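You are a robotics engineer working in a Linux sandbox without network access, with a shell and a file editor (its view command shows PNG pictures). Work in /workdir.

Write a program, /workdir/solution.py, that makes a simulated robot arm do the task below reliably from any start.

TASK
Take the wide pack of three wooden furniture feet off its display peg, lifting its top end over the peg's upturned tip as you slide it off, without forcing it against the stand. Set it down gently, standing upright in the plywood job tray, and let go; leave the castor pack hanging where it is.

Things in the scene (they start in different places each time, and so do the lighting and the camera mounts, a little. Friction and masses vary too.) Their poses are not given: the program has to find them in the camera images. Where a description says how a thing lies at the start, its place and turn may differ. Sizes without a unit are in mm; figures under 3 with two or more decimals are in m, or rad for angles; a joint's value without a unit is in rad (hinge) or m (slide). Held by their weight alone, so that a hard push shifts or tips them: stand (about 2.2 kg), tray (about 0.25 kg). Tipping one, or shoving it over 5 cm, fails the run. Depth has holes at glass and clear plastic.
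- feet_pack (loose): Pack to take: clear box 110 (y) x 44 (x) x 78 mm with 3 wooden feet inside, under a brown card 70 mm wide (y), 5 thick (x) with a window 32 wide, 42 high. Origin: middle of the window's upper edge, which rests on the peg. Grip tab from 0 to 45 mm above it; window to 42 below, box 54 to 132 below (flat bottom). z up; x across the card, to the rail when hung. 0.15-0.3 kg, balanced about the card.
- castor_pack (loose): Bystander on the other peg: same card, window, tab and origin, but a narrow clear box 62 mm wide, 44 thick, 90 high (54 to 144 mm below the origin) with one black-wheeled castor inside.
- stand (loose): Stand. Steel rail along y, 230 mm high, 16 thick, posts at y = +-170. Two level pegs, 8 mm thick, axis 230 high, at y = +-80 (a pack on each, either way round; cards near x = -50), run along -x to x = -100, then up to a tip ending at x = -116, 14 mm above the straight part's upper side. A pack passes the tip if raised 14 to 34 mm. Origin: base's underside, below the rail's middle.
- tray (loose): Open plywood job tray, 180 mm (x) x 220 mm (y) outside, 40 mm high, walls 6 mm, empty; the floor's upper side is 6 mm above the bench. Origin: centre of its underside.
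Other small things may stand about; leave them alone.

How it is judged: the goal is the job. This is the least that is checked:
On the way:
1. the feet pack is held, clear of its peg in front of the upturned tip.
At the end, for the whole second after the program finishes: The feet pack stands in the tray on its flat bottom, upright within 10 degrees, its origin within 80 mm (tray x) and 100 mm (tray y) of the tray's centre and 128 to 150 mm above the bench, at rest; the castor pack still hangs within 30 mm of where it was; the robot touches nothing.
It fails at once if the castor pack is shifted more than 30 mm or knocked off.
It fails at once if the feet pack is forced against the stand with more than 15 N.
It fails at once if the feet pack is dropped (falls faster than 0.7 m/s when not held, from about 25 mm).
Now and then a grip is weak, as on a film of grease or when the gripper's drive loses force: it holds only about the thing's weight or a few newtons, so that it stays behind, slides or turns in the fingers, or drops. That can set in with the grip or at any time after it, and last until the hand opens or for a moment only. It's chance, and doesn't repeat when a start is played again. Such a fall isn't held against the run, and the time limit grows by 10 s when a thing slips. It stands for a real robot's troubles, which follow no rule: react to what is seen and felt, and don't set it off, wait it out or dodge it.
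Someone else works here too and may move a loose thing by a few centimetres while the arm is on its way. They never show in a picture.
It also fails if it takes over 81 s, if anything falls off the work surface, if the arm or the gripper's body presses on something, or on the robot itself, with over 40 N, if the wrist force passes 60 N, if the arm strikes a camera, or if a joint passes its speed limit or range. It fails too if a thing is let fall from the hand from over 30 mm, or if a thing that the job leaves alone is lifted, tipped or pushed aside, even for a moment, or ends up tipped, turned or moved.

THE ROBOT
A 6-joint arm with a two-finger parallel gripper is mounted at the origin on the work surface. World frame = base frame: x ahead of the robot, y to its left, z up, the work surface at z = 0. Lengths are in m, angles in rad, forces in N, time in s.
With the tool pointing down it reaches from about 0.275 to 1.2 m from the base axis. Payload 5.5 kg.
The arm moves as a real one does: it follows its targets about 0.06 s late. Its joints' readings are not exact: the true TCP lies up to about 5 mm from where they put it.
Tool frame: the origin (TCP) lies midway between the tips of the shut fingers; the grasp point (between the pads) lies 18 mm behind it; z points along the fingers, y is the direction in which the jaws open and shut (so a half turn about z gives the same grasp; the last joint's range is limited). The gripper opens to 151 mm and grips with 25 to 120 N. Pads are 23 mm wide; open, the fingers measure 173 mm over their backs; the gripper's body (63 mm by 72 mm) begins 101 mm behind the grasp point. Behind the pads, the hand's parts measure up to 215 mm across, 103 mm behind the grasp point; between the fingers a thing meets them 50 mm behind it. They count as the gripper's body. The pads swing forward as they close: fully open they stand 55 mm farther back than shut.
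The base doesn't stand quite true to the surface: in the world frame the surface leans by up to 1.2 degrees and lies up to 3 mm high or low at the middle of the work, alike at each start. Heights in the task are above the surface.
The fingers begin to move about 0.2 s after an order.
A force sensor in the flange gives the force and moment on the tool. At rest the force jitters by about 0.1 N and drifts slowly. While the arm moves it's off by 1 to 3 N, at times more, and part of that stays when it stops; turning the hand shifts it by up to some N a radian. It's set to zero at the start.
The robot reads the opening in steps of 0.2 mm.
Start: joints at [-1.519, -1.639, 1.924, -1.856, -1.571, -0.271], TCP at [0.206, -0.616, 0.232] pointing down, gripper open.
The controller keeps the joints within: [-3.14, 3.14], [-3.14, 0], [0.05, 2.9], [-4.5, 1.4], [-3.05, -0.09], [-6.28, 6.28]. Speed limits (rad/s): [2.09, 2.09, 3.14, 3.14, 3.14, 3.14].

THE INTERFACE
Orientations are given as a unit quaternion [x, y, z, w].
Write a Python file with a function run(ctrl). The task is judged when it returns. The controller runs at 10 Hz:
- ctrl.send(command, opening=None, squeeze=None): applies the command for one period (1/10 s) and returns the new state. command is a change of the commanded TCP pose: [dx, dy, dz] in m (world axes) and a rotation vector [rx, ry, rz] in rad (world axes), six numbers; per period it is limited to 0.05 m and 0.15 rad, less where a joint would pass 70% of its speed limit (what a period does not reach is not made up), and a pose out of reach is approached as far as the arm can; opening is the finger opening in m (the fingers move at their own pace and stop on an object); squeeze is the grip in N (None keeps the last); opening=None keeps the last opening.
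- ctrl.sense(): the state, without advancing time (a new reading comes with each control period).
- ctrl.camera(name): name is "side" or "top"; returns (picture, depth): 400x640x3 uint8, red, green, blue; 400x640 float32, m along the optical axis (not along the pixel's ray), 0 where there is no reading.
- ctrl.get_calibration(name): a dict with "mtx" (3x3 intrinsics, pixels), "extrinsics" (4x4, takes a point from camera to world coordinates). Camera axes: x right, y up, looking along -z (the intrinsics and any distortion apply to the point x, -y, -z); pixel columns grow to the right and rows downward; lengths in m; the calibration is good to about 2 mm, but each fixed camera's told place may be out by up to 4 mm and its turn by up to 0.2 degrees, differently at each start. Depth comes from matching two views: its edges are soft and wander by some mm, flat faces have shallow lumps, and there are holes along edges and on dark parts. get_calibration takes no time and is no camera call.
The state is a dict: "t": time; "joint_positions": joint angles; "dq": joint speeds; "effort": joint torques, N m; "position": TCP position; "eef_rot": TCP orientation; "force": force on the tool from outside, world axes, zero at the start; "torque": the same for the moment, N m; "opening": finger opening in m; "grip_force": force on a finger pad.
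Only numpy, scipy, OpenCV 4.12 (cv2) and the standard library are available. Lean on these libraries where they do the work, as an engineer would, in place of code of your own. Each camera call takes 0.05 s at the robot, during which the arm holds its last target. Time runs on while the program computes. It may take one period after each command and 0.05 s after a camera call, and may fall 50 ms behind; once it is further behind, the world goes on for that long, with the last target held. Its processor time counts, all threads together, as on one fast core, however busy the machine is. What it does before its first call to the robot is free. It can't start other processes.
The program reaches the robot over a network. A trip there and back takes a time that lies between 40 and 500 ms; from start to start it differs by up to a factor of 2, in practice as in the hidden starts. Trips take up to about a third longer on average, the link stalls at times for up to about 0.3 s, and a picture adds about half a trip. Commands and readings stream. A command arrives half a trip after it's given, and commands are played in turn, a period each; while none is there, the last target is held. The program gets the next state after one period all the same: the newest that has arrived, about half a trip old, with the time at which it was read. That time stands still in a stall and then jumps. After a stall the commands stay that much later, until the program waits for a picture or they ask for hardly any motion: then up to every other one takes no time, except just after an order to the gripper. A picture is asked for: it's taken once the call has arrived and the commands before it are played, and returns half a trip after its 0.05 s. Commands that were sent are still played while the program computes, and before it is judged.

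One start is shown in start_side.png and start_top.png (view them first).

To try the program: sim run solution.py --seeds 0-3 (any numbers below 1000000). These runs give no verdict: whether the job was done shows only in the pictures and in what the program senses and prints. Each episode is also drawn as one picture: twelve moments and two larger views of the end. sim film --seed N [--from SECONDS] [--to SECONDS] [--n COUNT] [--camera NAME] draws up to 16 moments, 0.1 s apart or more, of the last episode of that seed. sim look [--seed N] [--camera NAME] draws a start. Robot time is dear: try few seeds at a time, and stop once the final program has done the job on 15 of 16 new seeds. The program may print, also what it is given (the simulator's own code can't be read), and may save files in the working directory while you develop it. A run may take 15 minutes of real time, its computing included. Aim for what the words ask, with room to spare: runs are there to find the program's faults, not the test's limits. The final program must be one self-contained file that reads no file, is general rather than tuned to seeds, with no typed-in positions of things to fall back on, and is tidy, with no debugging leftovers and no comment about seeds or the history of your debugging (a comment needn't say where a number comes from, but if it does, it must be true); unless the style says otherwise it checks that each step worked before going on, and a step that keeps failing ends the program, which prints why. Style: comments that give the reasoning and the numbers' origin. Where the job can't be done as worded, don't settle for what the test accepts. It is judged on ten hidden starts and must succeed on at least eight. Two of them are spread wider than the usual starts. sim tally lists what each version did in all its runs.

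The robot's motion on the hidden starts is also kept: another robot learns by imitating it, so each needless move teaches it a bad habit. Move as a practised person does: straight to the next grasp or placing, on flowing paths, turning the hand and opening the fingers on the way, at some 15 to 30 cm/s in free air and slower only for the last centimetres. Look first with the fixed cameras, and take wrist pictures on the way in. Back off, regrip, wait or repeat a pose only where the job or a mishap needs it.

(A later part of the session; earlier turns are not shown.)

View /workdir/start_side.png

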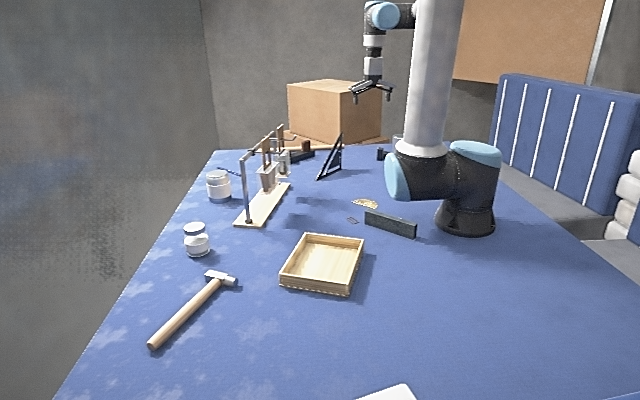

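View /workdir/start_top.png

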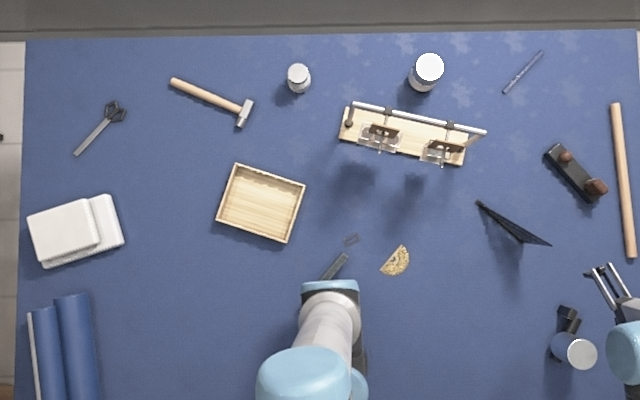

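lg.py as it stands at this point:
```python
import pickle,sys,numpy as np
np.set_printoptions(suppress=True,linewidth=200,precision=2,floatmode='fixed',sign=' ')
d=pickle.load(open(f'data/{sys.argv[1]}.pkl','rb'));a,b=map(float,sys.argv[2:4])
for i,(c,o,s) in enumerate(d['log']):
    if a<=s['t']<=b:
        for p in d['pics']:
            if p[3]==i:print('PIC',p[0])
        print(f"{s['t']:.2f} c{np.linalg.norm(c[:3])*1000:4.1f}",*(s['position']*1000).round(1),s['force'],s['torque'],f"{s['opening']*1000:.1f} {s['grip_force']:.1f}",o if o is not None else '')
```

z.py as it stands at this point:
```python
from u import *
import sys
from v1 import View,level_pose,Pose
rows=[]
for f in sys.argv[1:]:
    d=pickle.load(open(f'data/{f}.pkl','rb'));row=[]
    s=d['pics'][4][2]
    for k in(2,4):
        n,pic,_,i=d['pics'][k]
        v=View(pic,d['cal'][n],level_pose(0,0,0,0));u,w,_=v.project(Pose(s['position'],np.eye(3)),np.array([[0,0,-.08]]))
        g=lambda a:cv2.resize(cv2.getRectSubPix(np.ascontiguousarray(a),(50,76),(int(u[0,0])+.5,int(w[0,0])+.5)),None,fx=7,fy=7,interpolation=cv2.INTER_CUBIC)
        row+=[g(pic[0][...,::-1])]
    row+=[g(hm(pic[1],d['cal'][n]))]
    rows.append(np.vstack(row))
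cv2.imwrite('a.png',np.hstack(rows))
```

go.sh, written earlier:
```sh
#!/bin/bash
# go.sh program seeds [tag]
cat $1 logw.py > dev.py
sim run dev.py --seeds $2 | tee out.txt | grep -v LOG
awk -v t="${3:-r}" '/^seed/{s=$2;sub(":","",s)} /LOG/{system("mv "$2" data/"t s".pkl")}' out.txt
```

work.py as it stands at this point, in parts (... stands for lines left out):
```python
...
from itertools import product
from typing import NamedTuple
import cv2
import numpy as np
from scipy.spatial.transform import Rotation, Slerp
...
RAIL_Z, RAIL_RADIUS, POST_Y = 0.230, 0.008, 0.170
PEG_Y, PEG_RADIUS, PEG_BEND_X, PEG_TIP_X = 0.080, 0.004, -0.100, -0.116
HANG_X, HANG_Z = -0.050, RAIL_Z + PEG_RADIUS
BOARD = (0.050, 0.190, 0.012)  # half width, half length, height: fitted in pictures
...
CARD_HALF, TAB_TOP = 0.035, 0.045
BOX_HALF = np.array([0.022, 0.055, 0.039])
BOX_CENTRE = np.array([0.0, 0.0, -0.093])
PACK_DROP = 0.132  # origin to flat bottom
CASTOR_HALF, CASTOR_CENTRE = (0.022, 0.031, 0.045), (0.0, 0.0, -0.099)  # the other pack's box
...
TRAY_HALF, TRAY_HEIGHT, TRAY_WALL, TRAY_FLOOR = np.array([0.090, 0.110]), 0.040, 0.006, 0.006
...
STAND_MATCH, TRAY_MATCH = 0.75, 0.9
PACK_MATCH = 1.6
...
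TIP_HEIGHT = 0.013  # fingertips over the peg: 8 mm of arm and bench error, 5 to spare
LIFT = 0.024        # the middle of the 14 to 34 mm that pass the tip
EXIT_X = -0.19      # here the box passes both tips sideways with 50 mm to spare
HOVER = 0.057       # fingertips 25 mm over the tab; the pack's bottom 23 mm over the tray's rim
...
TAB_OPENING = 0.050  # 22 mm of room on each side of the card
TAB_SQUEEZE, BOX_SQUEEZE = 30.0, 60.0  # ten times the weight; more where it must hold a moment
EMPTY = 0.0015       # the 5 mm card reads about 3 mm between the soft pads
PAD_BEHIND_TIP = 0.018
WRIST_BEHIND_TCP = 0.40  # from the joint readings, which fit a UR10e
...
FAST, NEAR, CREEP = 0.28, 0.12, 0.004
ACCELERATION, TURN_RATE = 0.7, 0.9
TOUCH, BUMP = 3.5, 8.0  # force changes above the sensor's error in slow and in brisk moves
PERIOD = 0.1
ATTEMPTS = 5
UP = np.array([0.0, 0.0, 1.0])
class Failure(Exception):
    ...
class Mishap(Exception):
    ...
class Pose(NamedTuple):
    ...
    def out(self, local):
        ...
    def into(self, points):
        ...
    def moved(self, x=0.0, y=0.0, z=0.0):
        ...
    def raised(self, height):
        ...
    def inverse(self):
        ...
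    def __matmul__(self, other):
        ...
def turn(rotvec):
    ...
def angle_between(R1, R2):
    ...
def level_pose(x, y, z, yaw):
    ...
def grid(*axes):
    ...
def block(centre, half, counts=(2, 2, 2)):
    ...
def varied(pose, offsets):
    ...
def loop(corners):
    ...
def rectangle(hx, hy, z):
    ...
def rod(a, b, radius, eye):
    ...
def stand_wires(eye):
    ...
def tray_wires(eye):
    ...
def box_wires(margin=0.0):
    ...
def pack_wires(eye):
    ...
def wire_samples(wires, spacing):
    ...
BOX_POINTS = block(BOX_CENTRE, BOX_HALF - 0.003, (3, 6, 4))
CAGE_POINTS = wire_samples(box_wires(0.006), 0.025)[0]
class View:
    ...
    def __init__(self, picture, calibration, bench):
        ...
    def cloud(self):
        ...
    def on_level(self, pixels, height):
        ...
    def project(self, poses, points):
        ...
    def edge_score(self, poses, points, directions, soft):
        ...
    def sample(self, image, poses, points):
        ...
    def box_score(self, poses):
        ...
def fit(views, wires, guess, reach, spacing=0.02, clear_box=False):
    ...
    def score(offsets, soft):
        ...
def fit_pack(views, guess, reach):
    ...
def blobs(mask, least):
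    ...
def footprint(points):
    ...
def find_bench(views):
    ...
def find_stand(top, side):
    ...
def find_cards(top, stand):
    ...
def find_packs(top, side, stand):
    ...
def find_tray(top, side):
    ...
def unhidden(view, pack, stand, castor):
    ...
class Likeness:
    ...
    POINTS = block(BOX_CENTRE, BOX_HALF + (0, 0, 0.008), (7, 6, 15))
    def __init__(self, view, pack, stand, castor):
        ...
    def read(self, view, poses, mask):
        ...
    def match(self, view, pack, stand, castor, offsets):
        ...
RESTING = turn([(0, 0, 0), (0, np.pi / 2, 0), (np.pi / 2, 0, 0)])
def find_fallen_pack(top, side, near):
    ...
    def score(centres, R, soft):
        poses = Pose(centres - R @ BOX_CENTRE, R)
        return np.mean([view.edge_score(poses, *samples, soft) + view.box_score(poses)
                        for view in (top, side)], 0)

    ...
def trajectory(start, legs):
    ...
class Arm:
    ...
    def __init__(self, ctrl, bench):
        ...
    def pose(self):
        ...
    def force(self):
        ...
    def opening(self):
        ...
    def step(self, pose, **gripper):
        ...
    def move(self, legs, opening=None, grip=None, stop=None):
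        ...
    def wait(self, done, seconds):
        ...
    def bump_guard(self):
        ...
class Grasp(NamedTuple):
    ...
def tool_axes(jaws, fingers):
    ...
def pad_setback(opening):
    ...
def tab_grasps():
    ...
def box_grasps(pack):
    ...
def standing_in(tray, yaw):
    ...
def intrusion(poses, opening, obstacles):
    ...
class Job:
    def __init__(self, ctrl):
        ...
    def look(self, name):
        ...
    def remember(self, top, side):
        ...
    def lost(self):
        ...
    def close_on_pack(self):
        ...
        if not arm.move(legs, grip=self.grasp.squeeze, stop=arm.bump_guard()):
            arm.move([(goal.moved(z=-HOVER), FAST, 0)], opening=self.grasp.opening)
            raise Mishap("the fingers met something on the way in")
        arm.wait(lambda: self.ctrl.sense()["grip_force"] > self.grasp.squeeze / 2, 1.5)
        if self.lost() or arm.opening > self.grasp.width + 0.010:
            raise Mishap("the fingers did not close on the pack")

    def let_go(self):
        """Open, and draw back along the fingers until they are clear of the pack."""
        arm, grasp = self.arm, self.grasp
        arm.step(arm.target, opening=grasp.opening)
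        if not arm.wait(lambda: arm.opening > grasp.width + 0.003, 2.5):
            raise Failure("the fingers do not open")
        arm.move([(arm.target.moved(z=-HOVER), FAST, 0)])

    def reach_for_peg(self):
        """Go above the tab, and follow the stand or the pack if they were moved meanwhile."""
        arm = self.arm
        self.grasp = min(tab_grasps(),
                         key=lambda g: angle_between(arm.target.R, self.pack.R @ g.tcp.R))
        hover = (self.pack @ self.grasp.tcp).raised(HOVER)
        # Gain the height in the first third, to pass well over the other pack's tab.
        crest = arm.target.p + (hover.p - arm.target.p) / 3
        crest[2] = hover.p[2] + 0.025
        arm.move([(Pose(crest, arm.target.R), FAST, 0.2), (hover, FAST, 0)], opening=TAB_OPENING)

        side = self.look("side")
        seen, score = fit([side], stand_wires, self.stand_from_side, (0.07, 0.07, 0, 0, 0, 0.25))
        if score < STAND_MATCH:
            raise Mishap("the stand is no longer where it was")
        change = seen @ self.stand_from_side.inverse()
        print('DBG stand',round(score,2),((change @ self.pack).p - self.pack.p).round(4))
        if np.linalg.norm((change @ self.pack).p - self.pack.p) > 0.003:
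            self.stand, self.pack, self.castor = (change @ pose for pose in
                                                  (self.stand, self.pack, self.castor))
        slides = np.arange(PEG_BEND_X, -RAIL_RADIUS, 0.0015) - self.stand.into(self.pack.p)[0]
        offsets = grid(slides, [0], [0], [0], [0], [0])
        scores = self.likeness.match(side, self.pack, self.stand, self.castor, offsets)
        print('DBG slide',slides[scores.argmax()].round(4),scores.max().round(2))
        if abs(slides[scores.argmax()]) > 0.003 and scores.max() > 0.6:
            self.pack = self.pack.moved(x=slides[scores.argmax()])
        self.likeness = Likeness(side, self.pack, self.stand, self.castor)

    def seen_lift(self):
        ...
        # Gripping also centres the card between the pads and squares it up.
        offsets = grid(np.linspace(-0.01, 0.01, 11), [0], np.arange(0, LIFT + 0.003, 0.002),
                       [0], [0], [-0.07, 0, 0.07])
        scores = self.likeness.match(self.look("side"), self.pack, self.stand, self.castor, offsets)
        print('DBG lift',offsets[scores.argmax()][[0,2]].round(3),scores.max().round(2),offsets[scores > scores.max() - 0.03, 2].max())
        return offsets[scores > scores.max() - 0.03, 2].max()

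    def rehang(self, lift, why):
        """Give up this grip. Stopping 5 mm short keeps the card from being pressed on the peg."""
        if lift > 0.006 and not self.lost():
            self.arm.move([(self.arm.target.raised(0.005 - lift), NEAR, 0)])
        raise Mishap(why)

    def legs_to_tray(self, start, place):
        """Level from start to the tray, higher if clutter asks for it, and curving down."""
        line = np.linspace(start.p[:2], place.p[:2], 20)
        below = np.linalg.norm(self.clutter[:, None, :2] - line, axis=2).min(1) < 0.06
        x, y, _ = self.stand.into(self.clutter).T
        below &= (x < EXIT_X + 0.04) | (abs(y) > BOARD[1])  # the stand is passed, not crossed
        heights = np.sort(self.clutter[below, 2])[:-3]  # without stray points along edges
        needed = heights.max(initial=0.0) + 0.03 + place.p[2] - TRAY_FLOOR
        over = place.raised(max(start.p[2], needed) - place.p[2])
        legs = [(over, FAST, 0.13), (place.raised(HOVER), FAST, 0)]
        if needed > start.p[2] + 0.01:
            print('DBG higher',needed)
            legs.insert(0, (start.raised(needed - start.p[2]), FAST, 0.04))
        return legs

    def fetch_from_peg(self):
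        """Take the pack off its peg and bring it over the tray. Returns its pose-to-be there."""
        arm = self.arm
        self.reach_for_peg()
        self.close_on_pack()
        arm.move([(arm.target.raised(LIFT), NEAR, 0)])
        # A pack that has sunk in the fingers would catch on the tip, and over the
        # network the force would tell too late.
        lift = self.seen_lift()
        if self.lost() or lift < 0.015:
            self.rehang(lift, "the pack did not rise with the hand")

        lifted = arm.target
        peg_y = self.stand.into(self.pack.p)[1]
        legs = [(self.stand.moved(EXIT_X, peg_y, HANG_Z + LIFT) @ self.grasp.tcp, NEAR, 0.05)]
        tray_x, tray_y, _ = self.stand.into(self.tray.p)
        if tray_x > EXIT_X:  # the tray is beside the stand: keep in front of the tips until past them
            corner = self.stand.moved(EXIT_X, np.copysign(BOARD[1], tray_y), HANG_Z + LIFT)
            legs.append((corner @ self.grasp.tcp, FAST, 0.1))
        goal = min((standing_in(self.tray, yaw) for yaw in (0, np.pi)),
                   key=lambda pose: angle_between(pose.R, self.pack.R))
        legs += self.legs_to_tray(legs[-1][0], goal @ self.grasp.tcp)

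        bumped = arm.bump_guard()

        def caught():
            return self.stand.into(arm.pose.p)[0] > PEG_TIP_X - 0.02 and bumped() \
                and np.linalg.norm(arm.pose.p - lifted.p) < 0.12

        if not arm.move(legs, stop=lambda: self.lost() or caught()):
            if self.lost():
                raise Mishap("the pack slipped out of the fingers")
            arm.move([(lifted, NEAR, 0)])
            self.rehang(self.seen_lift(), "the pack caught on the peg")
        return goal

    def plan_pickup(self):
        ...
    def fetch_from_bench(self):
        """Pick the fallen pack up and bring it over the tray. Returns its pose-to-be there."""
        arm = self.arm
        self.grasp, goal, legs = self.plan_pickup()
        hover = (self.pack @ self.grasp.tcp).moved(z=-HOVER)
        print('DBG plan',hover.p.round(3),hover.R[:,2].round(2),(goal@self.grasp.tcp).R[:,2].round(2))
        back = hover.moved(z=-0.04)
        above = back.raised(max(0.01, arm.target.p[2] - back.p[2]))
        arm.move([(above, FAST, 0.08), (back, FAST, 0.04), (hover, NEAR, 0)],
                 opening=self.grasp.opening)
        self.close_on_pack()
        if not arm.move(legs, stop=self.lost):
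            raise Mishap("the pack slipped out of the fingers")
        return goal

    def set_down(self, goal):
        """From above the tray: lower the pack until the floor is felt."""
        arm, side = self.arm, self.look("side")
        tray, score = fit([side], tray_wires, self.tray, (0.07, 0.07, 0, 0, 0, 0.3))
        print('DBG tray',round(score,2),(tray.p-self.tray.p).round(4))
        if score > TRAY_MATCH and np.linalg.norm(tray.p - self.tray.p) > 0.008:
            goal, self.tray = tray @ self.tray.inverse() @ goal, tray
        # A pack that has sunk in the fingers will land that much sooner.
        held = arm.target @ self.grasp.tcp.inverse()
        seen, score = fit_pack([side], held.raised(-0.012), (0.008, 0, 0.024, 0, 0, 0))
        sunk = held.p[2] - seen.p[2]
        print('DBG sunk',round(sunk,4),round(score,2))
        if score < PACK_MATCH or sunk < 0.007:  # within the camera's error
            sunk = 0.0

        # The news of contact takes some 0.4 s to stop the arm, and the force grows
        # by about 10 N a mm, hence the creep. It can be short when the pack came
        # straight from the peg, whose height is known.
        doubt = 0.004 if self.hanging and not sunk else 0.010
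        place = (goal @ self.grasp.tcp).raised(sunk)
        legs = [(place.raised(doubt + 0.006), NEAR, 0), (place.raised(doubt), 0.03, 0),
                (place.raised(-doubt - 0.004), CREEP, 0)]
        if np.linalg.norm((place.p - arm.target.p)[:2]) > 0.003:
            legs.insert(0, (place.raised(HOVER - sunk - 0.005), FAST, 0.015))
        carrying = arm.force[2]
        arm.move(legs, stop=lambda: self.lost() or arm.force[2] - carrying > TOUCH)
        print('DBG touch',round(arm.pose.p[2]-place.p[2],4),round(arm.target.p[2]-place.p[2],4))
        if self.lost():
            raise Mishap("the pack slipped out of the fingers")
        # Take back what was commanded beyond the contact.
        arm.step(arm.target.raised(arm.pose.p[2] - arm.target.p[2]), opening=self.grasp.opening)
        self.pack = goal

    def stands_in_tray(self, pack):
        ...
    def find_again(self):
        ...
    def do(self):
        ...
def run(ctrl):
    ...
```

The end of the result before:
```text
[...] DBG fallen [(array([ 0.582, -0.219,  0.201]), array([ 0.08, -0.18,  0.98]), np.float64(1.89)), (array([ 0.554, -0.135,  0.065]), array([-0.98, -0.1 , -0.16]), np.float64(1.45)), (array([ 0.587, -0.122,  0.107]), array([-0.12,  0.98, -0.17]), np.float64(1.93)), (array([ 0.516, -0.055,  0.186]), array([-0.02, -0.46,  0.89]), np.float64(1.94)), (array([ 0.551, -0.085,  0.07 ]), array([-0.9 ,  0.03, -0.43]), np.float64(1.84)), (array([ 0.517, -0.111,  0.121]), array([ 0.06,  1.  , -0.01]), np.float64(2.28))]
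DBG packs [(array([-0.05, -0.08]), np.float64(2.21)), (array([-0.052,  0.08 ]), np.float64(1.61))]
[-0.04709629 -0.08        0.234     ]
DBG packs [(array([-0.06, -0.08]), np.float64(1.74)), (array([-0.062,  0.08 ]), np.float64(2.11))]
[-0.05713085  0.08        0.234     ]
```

```bash
cd /workdir; python3 - <<'E'
s=open('work.py').read()
s=s.replace('''        return np.mean([view.edge_score(poses, *samples, soft) + view.box_score(poses)
                        for view in (top, side)], 0)
''','''        match = np.mean([view.edge_score(poses, *samples, soft) + view.box_score(poses)
                         for view in (top, side)], 0)
        # Its lowest corner can't be in the bench, and is seldom above the stand's board.
        lowest = centres[:, 2] - abs(R[:, 2]) @ BOX_HALF
        return match - 50 * np.maximum(-0.003 - lowest, 0) - 15 * np.maximum(lowest - BOARD[2], 0)
''')
open('work.py','w').write(s)
E
./go.sh work.py 4-11
```

```text
seed 4: ran (14.12 s, 0.25 s of it while the program computed)
  peaks (forces smoothed over 0.04 s; joint_speed as a share of its limit): {'wrist_N': 22.09, 'joint_speed': 0.31}
  printed:
    DBG packs [(array([-0.05, -0.08]), np.float64(2.21)), (array([-0.052,  0.08 ]), np.float64(1.61))]
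    DBG stand 1.05 [-0.001  -0.0005  0.    ]
    DBG slide -0.0004 0.99
    DBG lift [-0.002  0.026] 0.69 0.026000000000000002
    DBG tray 1.18 [ 0.     -0.0005  0.    ]
    DBG sunk 0.0027 2.34
    DBG touch 0.005 0.003
    DBG final 2.23 [ 0.    -0.     0.138]
    Done: the feet pack stands in the tray.
seed 5: ran (14.71 s, 0.27 s of it while the program computed)
  peaks (forces smoothed over 0.04 s; joint_speed as a share of its limit): {'wrist_N': 15.78, 'joint_speed': 0.28}
  printed:
    DBG packs [(array([-0.06, -0.08]), np.float64(1.74)), (array([-0.062,  0.08 ]), np.float64(2.11))]
    DBG stand 1.27 [ 0.0002 -0.0004 -0.    ]
    DBG slide 0.0006 0.99
    DBG lift [0.002 0.024] 0.77 0.026000000000000002
    DBG tray 1.5 [ 0.0009 -0.0004  0.    ]
    DBG sunk 0.0005 2.58
    DBG touch 0.0005 -0.0009
    DBG final 2.48 [-0.002 -0.     0.138]
    Done: the feet pack stands in the tray.
seed 6: ran (15.15 s, 0.24 s of it while the program computed)
  peaks (forces smoothed over 0.04 s; joint_speed as a share of its limit): {'wrist_N': 12.86, 'joint_speed': 0.3}
  printed:
    DBG packs [(array([-0.048, -0.08 ]), np.float64(1.66)), (array([-0.048,  0.08 ]), np.float64(2.23))]
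    DBG stand 1.13 [ 0. -0. -0.]
    DBG slide -0.0 0.99
    DBG lift [0.    0.024] 0.77 0.026000000000000002
    DBG tray 1.2 [-0.0001  0.0021  0.    ]
    DBG sunk 0.0045 2.38
    DBG touch 0.0017 0.0003
    DBG final 2.29 [-0.     0.003  0.138]
    Done: the feet pack stands in the tray.
seed 7: ran (15.26 s, 0.28 s of it while the program computed)
  peaks (forces smoothed over 0.04 s; joint_speed as a share of its limit): {'wrist_N': 24.57, 'joint_speed': 0.31}
  printed:
    DBG packs [(array([-0.054, -0.08 ]), np.float64(2.2)), (array([-0.061,  0.08 ]), np.float64(1.54))]
    DBG stand 1.12 [ 0.     -0.0005 -0.    ]
    DBG slide 0.0003 1.0
    DBG lift [0.002 0.022] 0.87 0.024
    DBG tray 1.2 [0.0019 0.001  0.    ]
    DBG sunk 0.0008 2.28
    DBG touch 0.0006 -0.0013
    DBG final 2.25 [ 0.003 -0.001  0.138]
    Done: the feet pack stands in the tray.
seed 8: ran (16.03 s, 0.25 s of it while the program computed)
  peaks (forces smoothed over 0.04 s; joint_speed as a share of its limit): {'wrist_N': 16.88, 'joint_speed': 0.35}; upsets: ['tray was moved 16 mm at 11.6 s']
  printed:
    DBG packs [(array([-0.058, -0.08 ]), np.float64(1.73)), (array([-0.052,  0.08 ]), np.float64(2.36))]
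    DBG stand 1.06 [ 0.     -0.0002  0.    ]
    DBG slide 0.0002 0.97
    DBG lift [-0.002  0.022] 0.82 0.024
    DBG tray 1.05 [-0.0002  0.0011  0.    ]
    DBG sunk -0.003 2.48
    DBG touch 0.001 -0.0005
    DBG final 2.31 [-0.002  0.003  0.138]
    Done: the feet pack stands in the tray.
seed 9: ran (14.15 s, 0.25 s of it while the program computed)
  peaks (forces smoothed over 0.04 s; joint_speed as a share of its limit): {'wrist_N': 11.67, 'joint_speed': 0.39}; upsets: ['tray was moved 22 mm at 9.8 s']
  printed:
    DBG packs [(array([-0.061, -0.08 ]), np.float64(1.62)), (array([-0.052,  0.08 ]), np.float64(2.38))]
    DBG stand 1.25 [0. 0. 0.]
    DBG slide -0.0004 0.98
    DBG lift [0.002 0.022] 0.83 0.024
    DBG tray 1.38 [-0.0005  0.0029  0.    ]
    DBG sunk 0.0 2.58
    DBG touch 0.0001 -0.0009
    DBG final 2.37 [ 0.    -0.004  0.138]
    Done: the feet pack stands in the tray.
seed 10: ran (22.67 s, 0.29 s of it while the program computed)
  peaks (forces smoothed over 0.04 s; joint_speed as a share of its limit): {'wrist_N': 7.12, 'joint_speed': 0.32}
  printed:
    DBG packs [(array([-0.056, -0.08 ]), np.float64(2.08)), (array([-0.053,  0.08 ]), np.float64(1.57))]
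    DBG stand 1.02 [0. 0. 0.]
    DBG slide -0.0005 1.0
    DBG lift [0.002 0.002] 0.92 0.004
    Looking again: the pack did not rise with the hand.
    DBG stand 1.02 [0.0003 0.0011 0.    ]
    DBG slide 0.0003 1.0
    DBG lift [0.    0.016] 0.85 0.02
    DBG tray 1.15 [-0.0002  0.0008  0.    ]
    DBG sunk 0.0018 2.32
    DBG touch -0.001 -0.002
    DBG final 2.18 [-0.004  0.     0.138]
    Done: the feet pack stands in the tray.
seed 11: ran (14.79 s, 0.18 s of it while the program computed)
  peaks (forces smoothed over 0.04 s; joint_speed as a share of its limit): {'wrist_N': 15.09, 'joint_speed': 0.29}
  printed:
    DBG packs [(array([-0.049, -0.08 ]), np.float64(1.61)), (array([-0.06,  0.08]), np.float64(2.12))]
    DBG stand 1.07 [-0.0003  0.0001 -0.    ]
    DBG slide 0.0003 0.98
    DBG lift [-0.002  0.02 ] 0.75 0.022
    DBG tray 1.06 [ 0.007  -0.0009  0.    ]
    DBG sunk -0.0103 2.22
    DBG touch -0.0003 -0.0016
    DBG final 2.18 [ 0.004 -0.009  0.138]
    Done: the feet pack stands in the tray.
seed 4 drawn, picture: /workdir/pics/film_18_4.png
seed 5 drawn, picture: /workdir/pics/film_18_5.png
seed 6 drawn, picture: /workdir/pics/film_18_6.png
seed 7 drawn, picture: /workdir/pics/film_18_7.png
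seed 8 drawn, picture: /workdir/pics/film_18_8.png
seed 9 drawn, picture: /workdir/pics/film_18_9.png
seed 10 drawn, picture: /workdir/pics/film_18_10.png
seed 11 drawn, picture: /workdir/pics/film_18_11.png
8 run
```

```bash
cd /workdir; python3 lg.py r10 3.8 8.5; python3 lg.py r4 10 13;python3 lg.py r7 4 6.6; python3 z.py r10 r7 r11 r6
```

View /workdir/a.png

View /workdir/pics/film_18_10.png

```text
3.89 c11.1 556.5 -298.7 285.6 [ 0.44  0.91  0.56] [-0.04 -0.02 -0.02] 49.9 0.0 0.0
3.99 c 8.9 556.3 -298.5 274.4 [ 0.24  1.68 -0.26] [-0.03 -0.02 -0.04] 49.9 0.0 
4.09 c 3.0 556.2 -298.5 263.2 [ 0.94  1.24 -0.45] [-0.04 -0.02 -0.02] 49.9 0.0 
4.18 c 0.0 556.0 -298.4 253.8 [ 0.40  0.57  0.62] [-0.01 -0.01 -0.03] 49.9 0.0 
4.29 c 0.0 555.8 -298.1 246.3 [-0.17  1.52 -0.53] [-0.02 -0.00 -0.03] 37.1 0.0 
4.39 c 0.0 555.8 -298.2 244.6 [ 0.27  0.44 -0.22] [-0.02 -0.01 -0.03] 21.0 0.0 
4.49 c 0.0 555.9 -298.3 244.8 [ 0.15  0.60  2.06] [ 0.21  0.40  0.08] 5.2 5.9 
4.59 c 0.0 556.1 -298.4 245.0 [-0.33  0.34  0.72] [ 0.21  0.07 -0.01] 3.5 30.3 
4.69 c 3.0 556.0 -298.4 245.0 [-0.42  0.34  0.72] [ 0.04  0.03  0.00] 3.5 30.4 
4.79 c 9.0 556.0 -298.4 245.0 [-0.46  0.56  0.57] [-0.02 -0.10  0.00] 3.5 30.3 
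4.89 c 9.0 555.8 -298.2 245.9 [-0.46  0.78 -2.31] [-0.08 -0.10  0.01] 4.1 19.5 
4.99 c 3.0 555.8 -298.1 251.1 [-0.92  0.22 -2.86] [-0.07 -0.12  0.01] 4.1 16.4 
PIC side
5.45 c 0.0 556.2 -298.5 268.9 [ 0.20  0.59 -0.70] [-0.09 -0.04 -0.02] 3.0 19.2 0.05
5.55 c 0.0 556.2 -298.5 268.9 [ 0.10  0.52 -0.54] [-0.10 -0.04 -0.02] 3.0 19.2 
5.65 c 0.0 556.2 -298.5 268.9 [ 0.07  0.57 -0.52] [-0.10 -0.05 -0.02] 3.0 19.2 
5.75 c 0.0 556.2 -298.5 268.9 [ 0.17  0.61 -0.25] [-0.10 -0.04 -0.02] 3.0 19.2 
5.85 c 0.0 556.2 -298.5 268.8 [ 0.03  0.72 -0.56] [-0.05 -0.02 -0.03] 16.1 0.0 
5.95 c 3.2 556.2 -298.5 268.9 [ 0.17  0.82 -0.48] [-0.05 -0.03 -0.02] 31.9 0.0 
6.05 c 9.5 556.2 -298.5 268.9 [ 0.26  0.90 -0.56] [-0.04 -0.03 -0.02] 48.0 0.0 
6.15 c15.8 556.1 -298.4 270.0 [ 0.31 -0.02 -0.93] [-0.01 -0.01 -0.03] 49.9 0.0 
6.25 c15.8 556.1 -298.3 275.6 [ 0.49  0.56 -1.54] [-0.05 -0.03 -0.03] 49.9 0.0 
6.35 c 9.5 556.2 -298.4 287.6 [ 0.66  0.84 -2.13] [-0.04 -0.02 -0.02] 49.9 0.0 
6.45 c 3.2 556.5 -298.6 303.8 [ 0.14  0.08  0.66] [-0.05 -0.04 -0.02] 49.9 0.0 
6.55 c 3.3 556.9 -298.9 317.4 [-0.59  0.40  0.49] [-0.02 -0.03 -0.01] 49.9 0.0 0.05
6.65 c 8.5 557.0 -299.0 324.5 [-0.18  0.29 -0.18] [-0.03 -0.04  0.00] 49.9 0.0 
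6.75 c15.2 556.6 -299.0 327.4 [-0.08  1.42 -0.44] [-0.04 -0.04 -0.03] 49.9 0.0 
6.85 c22.2 554.3 -301.0 331.2 [ 0.13  1.13  0.12] [ 0.03 -0.10 -0.02] 49.9 0.0 
6.95 c27.0 547.0 -308.1 335.4 [ 0.81  1.22  0.85] [ 0.04 -0.12 -0.02] 49.9 0.0 
7.05 c27.5 534.0 -320.5 337.1 [ 1.77  1.98  0.37] [ 0.02 -0.11 -0.01] 49.9 0.0 
7.15 c27.5 516.3 -337.0 337.2 [ 1.75  0.91 -2.09] [-0.02 -0.10 -0.04] 49.9 0.0 
7.25 c27.5 496.4 -355.7 337.2 [ 0.96 -1.19 -0.77] [-0.04 -0.03 -0.03] 49.9 0.0 
7.35 c27.5 476.3 -374.5 337.3 [-0.41  0.41  0.78] [-0.04 -0.04  0.00] 49.9 0.0 
7.45 c27.5 456.2 -393.4 337.4 [ 0.16  2.74 -0.90] [-0.07 -0.03 -0.04] 49.9 0.0 
7.55 c27.5 436.1 -412.2 337.5 [-0.67  0.40  0.78] [-0.02 -0.05 -0.00] 49.9 0.0 
7.65 c27.5 416.0 -431.1 337.6 [ 1.48  0.36  0.02] [-0.06 -0.04 -0.03] 49.9 0.0 
7.75 c27.5 395.9 -449.9 337.7 [ 1.13 -0.90  1.32] [-0.04 -0.05 -0.03] 49.9 0.0 
7.85 c27.5 375.9 -468.7 337.8 [ 0.82  0.29 -0.11] [-0.06 -0.05 -0.03] 49.9 0.0 
7.95 c27.5 355.8 -487.6 337.9 [-0.74 -0.69  0.06] [-0.07 -0.05 -0.02] 49.9 0.0 
8.05 c23.6 335.7 -506.4 338.0 [ 0.38 -0.29 -0.05] [-0.02 -0.02 -0.02] 49.9 0.0 
8.15 c16.7 315.6 -525.2 338.1 [ 0.50  3.81  0.18] [-0.05 -0.02 -0.06] 49.9 0.0 
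8.25 c 8.3 296.7 -542.9 338.2 [-1.38  0.84  1.07] [-0.07  0.00 -0.04] 49.9 0.0 
8.35 c 5.6 281.4 -557.1 338.2 [-0.68  0.04  0.59] [-0.11  0.06 -0.03] 49.9 0.0 
PIC side
10.33 c 3.4 490.9 400.6 208.0 [-0.04 -0.31 -1.13] [-0.02 -0.01  0.01] 3.3 32.3 
10.43 c 9.8 490.9 400.6 208.0 [ 0.02 -0.22 -1.22] [-0.02 -0.00  0.00] 3.3 32.3 
10.53 c11.7 491.0 400.6 207.1 [ 0.21  0.06 -1.19] [ 0.00 -0.04 -0.02] 3.3 32.3 
10.63 c11.7 491.2 400.7 201.8 [ 0.33 -0.99 -1.32] [-0.02 -0.10  0.01] 3.3 32.3 
10.73 c 8.7 490.9 400.7 191.1 [ 0.55 -1.45 -1.89] [-0.01 -0.01 -0.00] 3.3 32.3 
10.83 c 3.4 490.6 400.7 179.3 [ 1.45 -0.73 -2.40] [-0.03 -0.03  0.01] 3.3 32.3 
10.93 c 2.9 490.4 400.7 169.0 [ 1.31  0.64 -2.38] [-0.02 -0.02 -0.02] 3.3 32.3 
11.03 c 1.4 490.2 400.6 161.6 [ 1.09 -0.06 -1.82] [-0.04  0.02  0.00] 3.3 32.3 
11.13 c 0.4 490.3 400.7 158.3 [ 0.38  0.41 -1.10] [-0.01 -0.02 -0.01] 3.3 32.3 
11.23 c 0.4 490.5 401.0 156.2 [-2.02  2.71 11.16] [ 0.97  0.93 -0.02] 3.3 34.3 
11.34 c 2.0 491.2 401.6 156.1 [-4.56  3.38 18.22] [ 1.00  1.94 -0.06] 3.3 35.3 0.05
11.43 c 0.0 491.4 401.7 156.0 [-5.29  3.78 20.97] [ 1.04  2.30 -0.08] 3.3 35.6 0.05
11.53 c 0.0 491.2 401.6 156.2 [-2.44  2.16  9.35] [ 0.41  1.20 -0.07] 3.3 34.0 
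11.64 c 0.0 490.6 401.0 156.4 [ 1.11  0.75  0.02] [ 0.16  0.00 -0.01] 3.3 32.7 
11.73 c 0.0 490.5 400.9 156.3 [ 1.52  0.14  0.01] [-0.02 -0.06 -0.01] 13.5 0.0 
11.83 c 3.2 490.5 400.8 156.2 [ 1.47 -0.02  0.05] [-0.02 -0.04 -0.01] 29.5 0.0 
11.93 c 9.5 490.5 400.8 156.2 [ 1.27  0.19  0.22] [-0.02 -0.04  0.00] 45.6 0.0 
12.03 c15.8 490.4 400.7 156.9 [ 1.48 -0.47 -0.61] [-0.02 -0.05 -0.00] 49.9 0.0 
12.13 c15.8 490.3 400.6 161.5 [ 0.67  0.32 -1.25] [-0.02 -0.01 -0.01] 49.9 0.0 
12.23 c 9.5 490.3 400.6 172.4 [ 0.49  0.50 -2.41] [-0.02 -0.02  0.00] 49.9 0.0 
12.33 c 3.2 490.8 400.7 188.4 [ 0.89  0.50  1.18] [-0.00 -0.07 -0.01] 49.9 0.0 
4.03 c11.1 647.3 -217.1 301.5 [-0.02 -0.42 -0.50] [ 0.01  0.04 -0.01] 49.9 0.0 
4.12 c11.1 647.4 -217.2 294.8 [-0.87 -3.14  0.12] [-0.05  0.00 -0.01] 49.9 0.0 
4.22 c11.1 647.2 -217.1 285.2 [ 0.11 -2.71 -0.03] [-0.04 -0.02 -0.01] 49.9 0.0 0.0
4.32 c 8.9 647.0 -217.0 273.9 [-1.13 -1.07  0.94] [-0.04  0.01 -0.03] 49.9 0.0 
4.42 c 3.0 646.9 -217.0 261.9 [ 1.88 -2.13  0.46] [-0.05 -0.04  0.01] 49.9 0.0 
4.52 c 0.0 646.8 -216.9 252.9 [-0.90 -1.23  0.67] [-0.04 -0.02 -0.01] 49.5 0.0 
4.62 c 0.0 646.6 -216.8 247.1 [ 0.00 -0.47 -0.69] [-0.01 -0.02 -0.00] 34.3 0.0 
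4.72 c 0.0 646.7 -216.8 246.0 [ 0.45 -0.28  0.18] [-0.02 -0.03  0.00] 18.4 0.0 
4.82 c 0.0 646.7 -216.9 246.2 [-1.97 -1.31  1.77] [-0.28  0.64  0.03] 3.5 31.6 
4.92 c 3.0 646.8 -217.0 246.4 [-0.58 -0.82  1.92] [-0.00  0.36 -0.01] 3.5 30.8 
5.03 c 9.0 646.8 -217.0 246.4 [-0.11 -0.84  1.71] [-0.00  0.28 -0.00] 3.5 30.8 
5.12 c 9.0 646.6 -216.8 247.7 [ 0.04 -0.11 -1.86] [ 0.02 -0.01 -0.00] 3.5 30.2 
5.22 c 3.0 646.5 -216.7 253.8 [ 0.09 -2.03 -2.82] [-0.03 -0.00 -0.01] 3.5 30.1 
PIC side
5.70 c 3.5 646.8 -216.9 270.0 [ 0.22 -0.72 -2.79] [-0.01 -0.00 -0.00] 3.5 30.2 
5.80 c 9.7 646.8 -216.9 270.0 [ 0.42 -0.63 -2.67] [-0.00 -0.07 -0.00] 3.5 30.2 
5.90 c11.7 644.6 -216.6 270.0 [ 1.04 -0.87 -1.69] [-0.02 -0.15 -0.01] 3.5 30.2 
6.00 c11.7 637.1 -215.5 270.0 [ 0.78 -1.06 -2.25] [-0.02 -0.06  0.00] 3.5 30.2 
6.10 c11.7 626.1 -214.0 270.1 [ 0.11 -2.18 -1.29] [-0.05 -0.04 -0.02] 3.5 30.2 
6.20 c11.7 614.5 -212.3 270.3 [ 0.31 -0.13 -1.54] [-0.03 -0.01 -0.00] 3.5 30.2 
6.31 c11.7 601.9 -210.5 270.4 [ 0.15 -0.56 -1.75] [-0.00 -0.03  0.01] 3.5 30.2 
6.40 c11.7 591.2 -209.0 270.5 [ 1.04 -1.04 -2.11] [-0.02 -0.02  0.00] 3.5 30.2 
6.50 c11.7 579.6 -207.4 270.6 [-0.98 -0.49 -1.41] [-0.04  0.16 -0.01] 3.5 30.2 
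6.60 c11.7 568.9 -205.9 270.6 [ 0.97 -1.94 -1.16] [-0.04 -0.07 -0.00] 3.5 30.2
```

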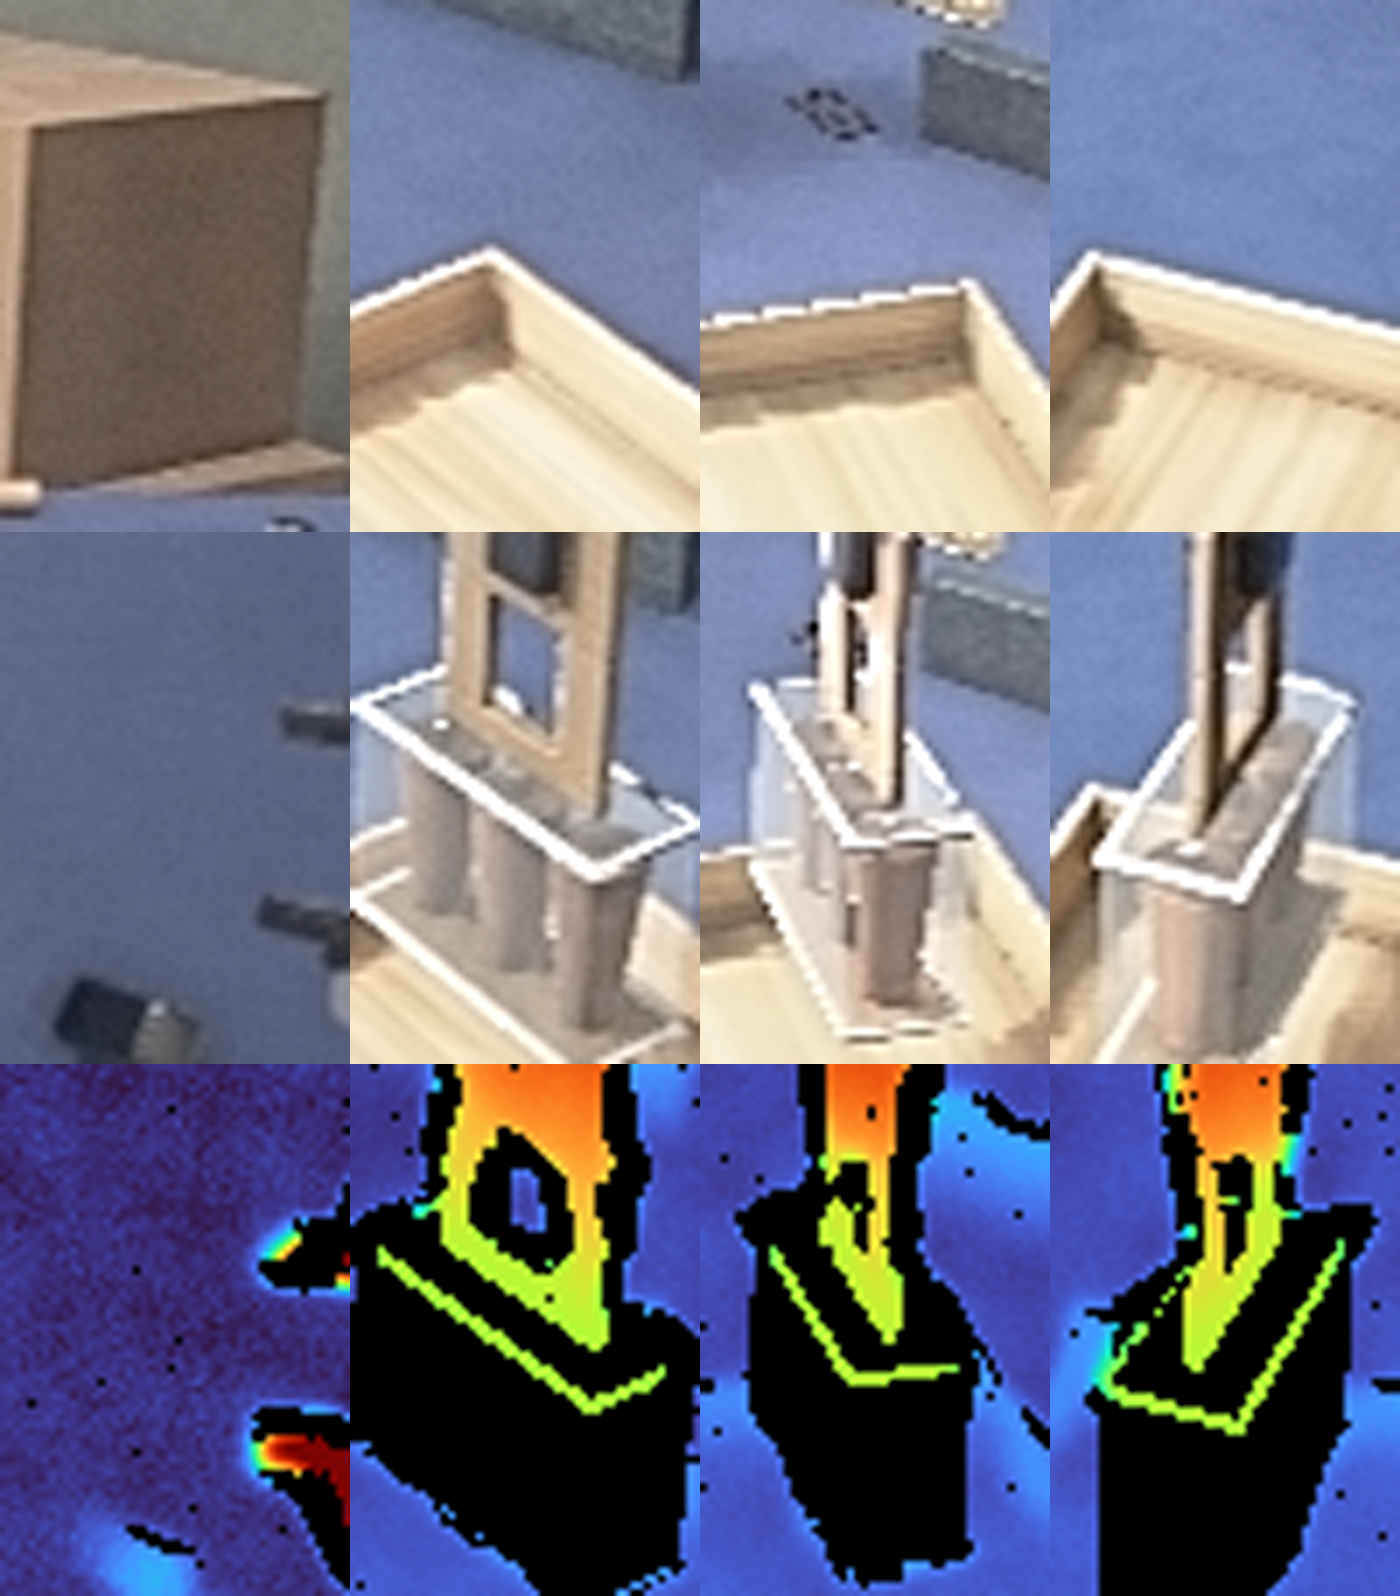

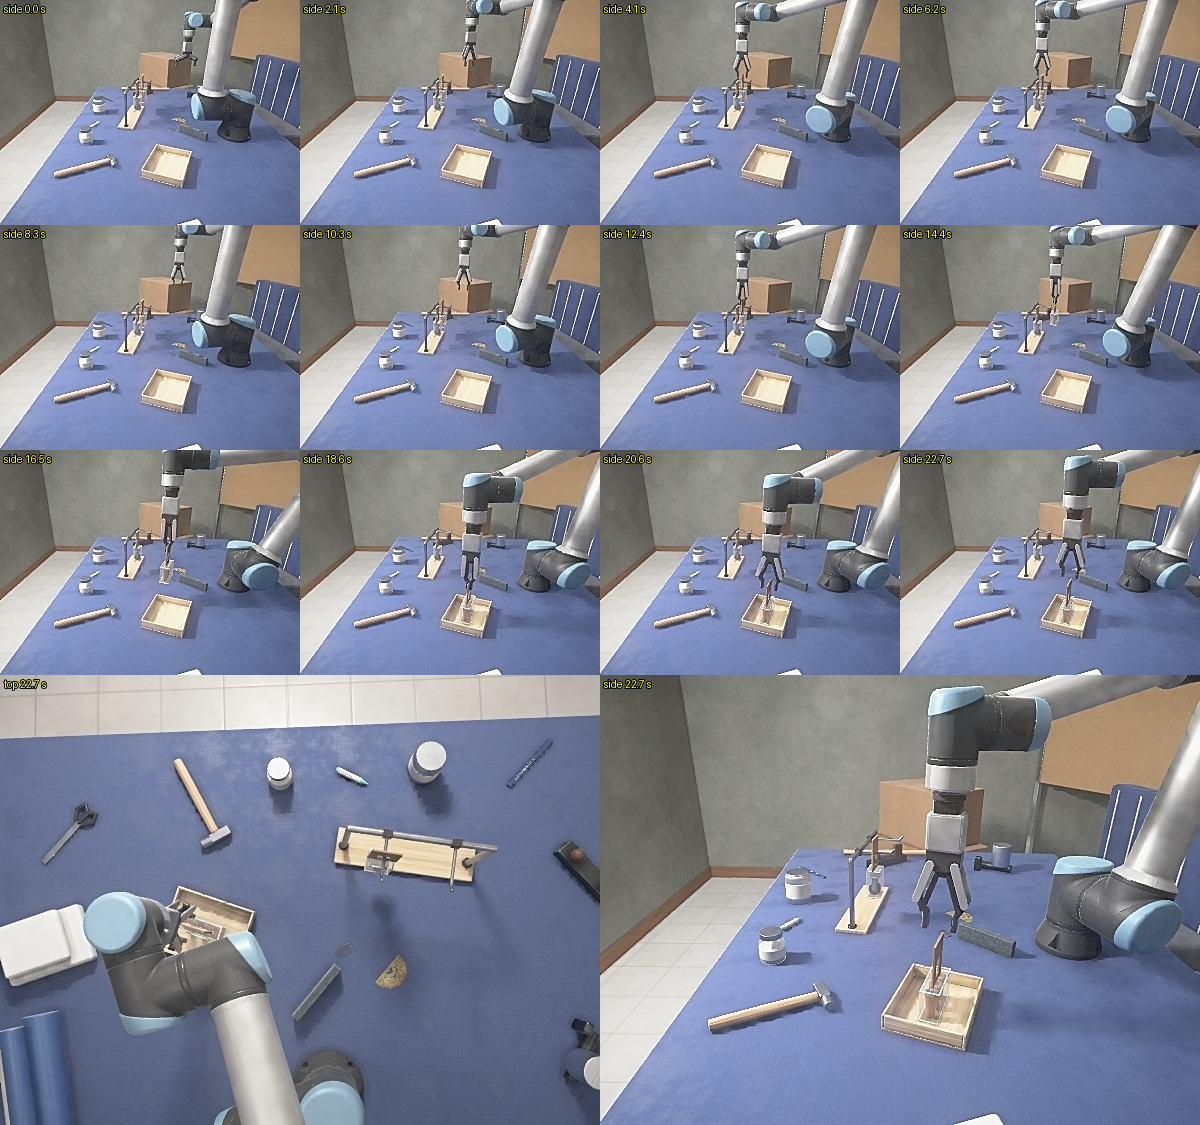

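```bash
cd /workdir; python3 - <<'E'
s=open('work.py').read()
a=s.index('    def rehang');b=s.index('    def legs_to_tray')
s=s[:a]+'''    def rehang(self, lift):
        """Put the pack back and open. Stopping 5 mm short keeps it from being pressed on the peg."""
        if lift > 0.006 and not self.lost():
            self.arm.move([(self.arm.target.raised(0.005 - lift), NEAR, 0)])
        self.open_hand()

    def lift_on_peg(self):
        """Grip the tab and raise the pack to the height that passes the tip."""
        for _ in range(3):
            self.close_on_pack()
            self.arm.move([(self.arm.target.raised(LIFT), NEAR, 0)])
            # A pack that has sunk in the fingers would catch on the tip, and over
            # the network the force would tell too late.
            lift = self.seen_lift()
            if lift > 0.015 and not self.lost():
                return
            print("Gripping again: the pack did not rise with the hand.")
            self.rehang(lift)
        raise Mishap("the pack keeps staying behind")

'''+s[b:]
a=s.index('''        self.close_on_pack()
        arm.move([(arm.target.raised(LIFT)''');b=s.index('        lifted = arm.target')
s=s[:a]+"        self.lift_on_peg()\n"+s[b:]
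s=s.replace('''            self.rehang(self.seen_lift(), "the pack caught on the peg")
''','''            self.rehang(self.seen_lift())
            raise Mishap("the pack caught on the peg")
''')
a=s.index('    def let_go');b=s.index('    def reach_for_peg')
s=s[:a]+'''    def open_hand(self):
        arm, grasp = self.arm, self.grasp
        arm.step(arm.target, opening=grasp.opening)
        if not arm.wait(lambda: arm.opening > grasp.width + 0.003, 2.5):
            raise Failure("the fingers do not open")

    def let_go(self):
        """Open, and draw back along the fingers until they are clear of the pack."""
        self.open_hand()
        self.arm.move([(self.arm.target.moved(z=-HOVER), FAST, 0)])

'''+s[b:]
s=s.replace('''doubt = 0.004 if''','doubt = 0.005 if').replace("(place.raised(doubt), 0.03, 0)","(place.raised(doubt), 0.02, 0)").replace("-doubt - 0.004","-doubt - 0.003")
open('work.py','w').write(s)
E
cat > drop.py <<'E'

# test harness: open the fingers for a moment on the way to the tray
_run0=run
def run(ctrl):
    k=int(abs(ctrl.get_calibration('top')['extrinsics'][0][3])*1e7)%1000/1000
    ydrop=-0.02+0.30*k
    class D:
        n=0
        def send(s,c,opening=None,squeeze=None):
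            st=ctrl.sense()
            if s.n==0 and st['grip_force']>10 and st['position'][1]>ydrop and abs(c[1])>.015:
                s.n=1;opening=.012;print('INJECT',st['t'],st['position'].round(2))
            elif s.n:
                s.n+=1
                if s.n==4:opening=0.
            return ctrl.send(c,opening=opening,squeeze=squeeze)
        def __getattr__(s,a):return getattr(ctrl,a)
    _run0(D())
E
cat work.py drop.py > wd.py; ./go.sh wd.py 12-15 d | cut -c1-700
```

```text
seed 12: ran (67.18 s, 0.64 s of it while the program computed)
  peaks (forces smoothed over 0.04 s; joint_speed as a share of its limit): {'wrist_N': 3.26, 'joint_speed': 0.3}
  printed:
    DBG packs [(array([-0.049, -0.08 ]), np.float64(2.18)), (array([-0.058,  0.08 ]), np.float64(1.71))]
    DBG stand 1.24 [ 0.0007  0.0005 -0.    ]
    DBG slide 0.0003 0.99
    DBG lift [0.004 0.004] 0.71 0.012
    Gripping again: the pack did not rise with the hand.
    DBG lift [0.006 0.004] 0.71 0.012
    Gripping again: the pack did not rise with the hand.
    DBG lift [0.004 0.002] 0.7 0.006
    Gripping again: the pack did not rise with the hand.
    Looking again: the pack keeps staying behind.
    DBG stand 1.23 [ 0.      0.0002 -0.    ]
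    DBG slide -0.0002 1.0
    DBG lift [0.    0.002] 0.8 0.004
    Gripping again: the pack did not rise with the hand.
    DBG lift [0. 0.] 0.8 0.004
    Gripping again: the pack did not rise with the hand.
    DBG lift [0. 0.] 0.81 0.004
    Gripping again: the pack did not rise with the hand.
    Looking again: the pack keeps staying behind.
    DBG stand 1.24 [ 0.0003 -0.0004 -0.    ]
    DBG slide 0.0001 1.0
    DBG lift [0.006 0.002] 0.85 0.004
    Gripping again: the pack did not rise with the hand.
    DBG lift [0.004 0.002] 0.84 0.006
    Gripping again: the pack did not rise with the hand.
    DBG lift [0.006 0.002] 0.85 0.004
    Gripping again: the pack did not rise with the hand.
    Looking again: the pack keeps staying behind.
    DBG stand 1.24 [ 0.      0.0002 -0.    ]
    DBG slide -0.0001 1.0
    DBG lift [0.002 0.002] 0.84 0.004
    Gripping again: the pack did not rise with the hand.
    DBG lift [0.002 0.002] 0.83 0.002
    Gripping again: the pack did not rise with the hand.
    DBG lift [0.002 0.002] 0.84 0.004
    Gripping again: the pack did not rise with the hand.
    Looking again: the pack keeps staying behind.
    DBG stand 1.23 [ 0.0001  0.0003 -0.    ]
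    DBG slide -0.0004 1.0
    DBG lift [0.004 0.002] 0.78 0.006
    Gripping again: the pack did not rise with the hand.
    DBG lift [0.002 0.002] 0.79 0.004
    Gripping again: the pack did not rise with the hand.
    DBG lift [0.002 0.002] 0.8 0.004
    Gripping again: the pack did not rise with the hand.
    Looking again: the pack keeps staying behind.
    Stopped: the pack is not in the tray after 5 attempts.
seed 13: ran (14.24 s, 0.28 s of it while the program computed)
  peaks (forces smoothed over 0.04 s; joint_speed as a share of its limit): {'wrist_N': 12.6, 'joint_speed': 0.3}; upsets: ['tray was moved 32 mm at 8.7 s']
  printed:
    DBG packs [(array([-0.05, -0.08]), np.float64(1.93)), (array([-0.06,  0.08]), np.float64(1.47))]
    DBG stand 1.21 [-0.     -0.0002 -0.    ]
    DBG slide -0.0005 0.99
    DBG lift [0.006 0.012] 0.81 0.016
    DBG tray 1.19 [-0.0194 -0.0313  0.    ]
    DBG sunk -0.0093 2.47
    DBG touch 0.0024 0.0013
    DBG final 2.26 [0.001 0.002 0.138]
    Done: the feet pack stands in the tray.
seed 14: ran (13.53 s, 0.7 s of it while the program computed)
  peaks (forces smoothed over 0.04 s; joint_speed as a share of its limit): {'wrist_N': 4.11, 'joint_speed': 0.43}
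  printed:
    DBG packs [(array([-0.057, -0.08 ]), np.float64(1.69)), (array([-0.054,  0.08 ]), np.float64(2.5))]
    DBG stand 1.26 [-0.0001  0.0002  0.    ]
    DBG slide 0.0 1.0
    DBG lift [0.004 0.022] 0.88 0.024
    INJECT 7.9917 [0.39 0.03 0.27]
    Looking again: the pack slipped out of the fingers.
    DBG fallen [(array([0.499, 0.079, 0.142]), array([-0.04, -0.64,  0.77]), np.float64(0.66)), (array([0.336, 0.208, 0.02 ]), array([-0.97, -0.11, -0.2 ]), np.float64(0.9)), (array([0.519, 0.072, 0.064]), array([ 0.06,  1.  , -0.02]), np.float64(0.77)), (array([0.372, 0.154, 0.122]), array([-0.59,  0.09,  0.8 ]), np.float64(1.69)), (array([0.23 , 0.139, 0.026]), array([-1.  ,  0.02,  0.02]), np.float64(2.26)), (array([0.224, 0.169, 0.074]), array([-0.12,  0.99,  0.09]), np.float64(2.05))]
    Stopped: the pack has fallen where the hand can't get at it.
seed 15: ran (30.91 s, 1.21 s of it while the program computed)
  peaks (forces smoothed over 0.04 s; joint_speed as a share of its limit): {'wrist_N': 23.7, 'joint_speed': 0.54}
  printed:
    DBG packs [(array([-0.058, -0.08 ]), np.float64(1.85)), (array([-0.054,  0.08 ]), np.float64(2.37))]
    DBG stand 1.27 [-0.0002  0.0008 -0.    ]
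    DBG slide -0.0001 0.97
    DBG lift [0.004 0.02 ] 0.83 0.024
    INJECT 8.2333 [0.44 0.1  0.27]
    DBG tray 1.48 [-0.0024  0.0065  0.    ]
    DBG sunk 0.0428 0.82
    DBG touch 0.057 0.0536
    Looking again: the pack slipped out of the fingers.
    DBG fallen [(array([0.636, 0.018, 0.15 ]), array([ 0.1 , -0.15,  0.98]), np.float64(1.49)), (array([0.673, 0.115, 0.07 ]), array([-0.19,  0.98,  0.03]), np.float64(1.44)), (array([ 0.629, -0.066,  0.061]), array([ 0.18,  0.98, -0.05]), np.float64(1.65)), (array([0.378, 0.253, 0.144]), array([-0.36, -0.09,  0.93]), np.float64(2.02)), (array([0.316, 0.263, 0.042]), array([-0.98, -0.22,  0.01]), np.float64(2.61)), (array([0.32 , 0.261, 0.07 ]), array([0.84, 0.53, 0.11]), np.float64(2.41)), (array([0.348, 0.002, 0.151]), array([ 0.06, -0.14,  0.99]), np.float64(0.71)), (array([0.377, 0.067, 0.039]), array([-0.99,  0.13, -0.05]), np.float64(0.65)), (array([ 0.407, -0.033,  0.064]), array([-0.
    DBG plan [0.388 0.256 0.065] [ 0.31  0.2  -0.93] [-0.08 -0.95 -0.31]
    DBG tray 0.64 [ 0.0018 -0.0051  0.    ]
    DBG sunk 0.0017 1.03
    DBG touch 0.0063 0.0052
    DBG final 0.94 [-0.02  -0.026  0.138]
    Looking again: the pack is not seen standing in the tray.
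    DBG fallen [(array([0.646, 0.017, 0.148]), array([ 0.07, -0.1 ,  0.99]), np.float64(1.6)), (array([ 0.594, -0.055,  0.036]), array([-0.97,  0.25, -0.03]), np.float64(1.05)), (array([ 0.621, -0.066,  0.065]), array([ 0.16,  0.99, -0.07]), np.float64(1.56)), (array([ 0.504, -0.018,  0.138]), array([ 0.01, -0.06,  1.  ]), np.float64(0.9)), (array([0.538, 0.057, 0.029]), array([-1.  , -0.01, -0.06]), np.float64(0.73)), (array([0.463, 0.006, 0.058]), array([-0.01,  0.99, -0.14]), np.float64(0.91)), (array([0.445, 0.2  , 0.143]), array([-0.12,  0.04,  0.99]), np.float64(2.33)), (array([0.46 , 0.134, 0.032]), array([-0.98,  0.07, -0.16]), np.float64(1.91)), (array([0.529, 0.219, 0.054]), array(
    Done: the feet pack stands in the tray.
seed 12 drawn, picture: /workdir/pics/film_22_12.png
seed 13 drawn, picture: /workdir/pics/film_22_13.png
seed 14 drawn, picture: /workdir/pics/film_22_14.png
seed 15 drawn, picture: /workdir/pics/film_22_15.png
4 run
```

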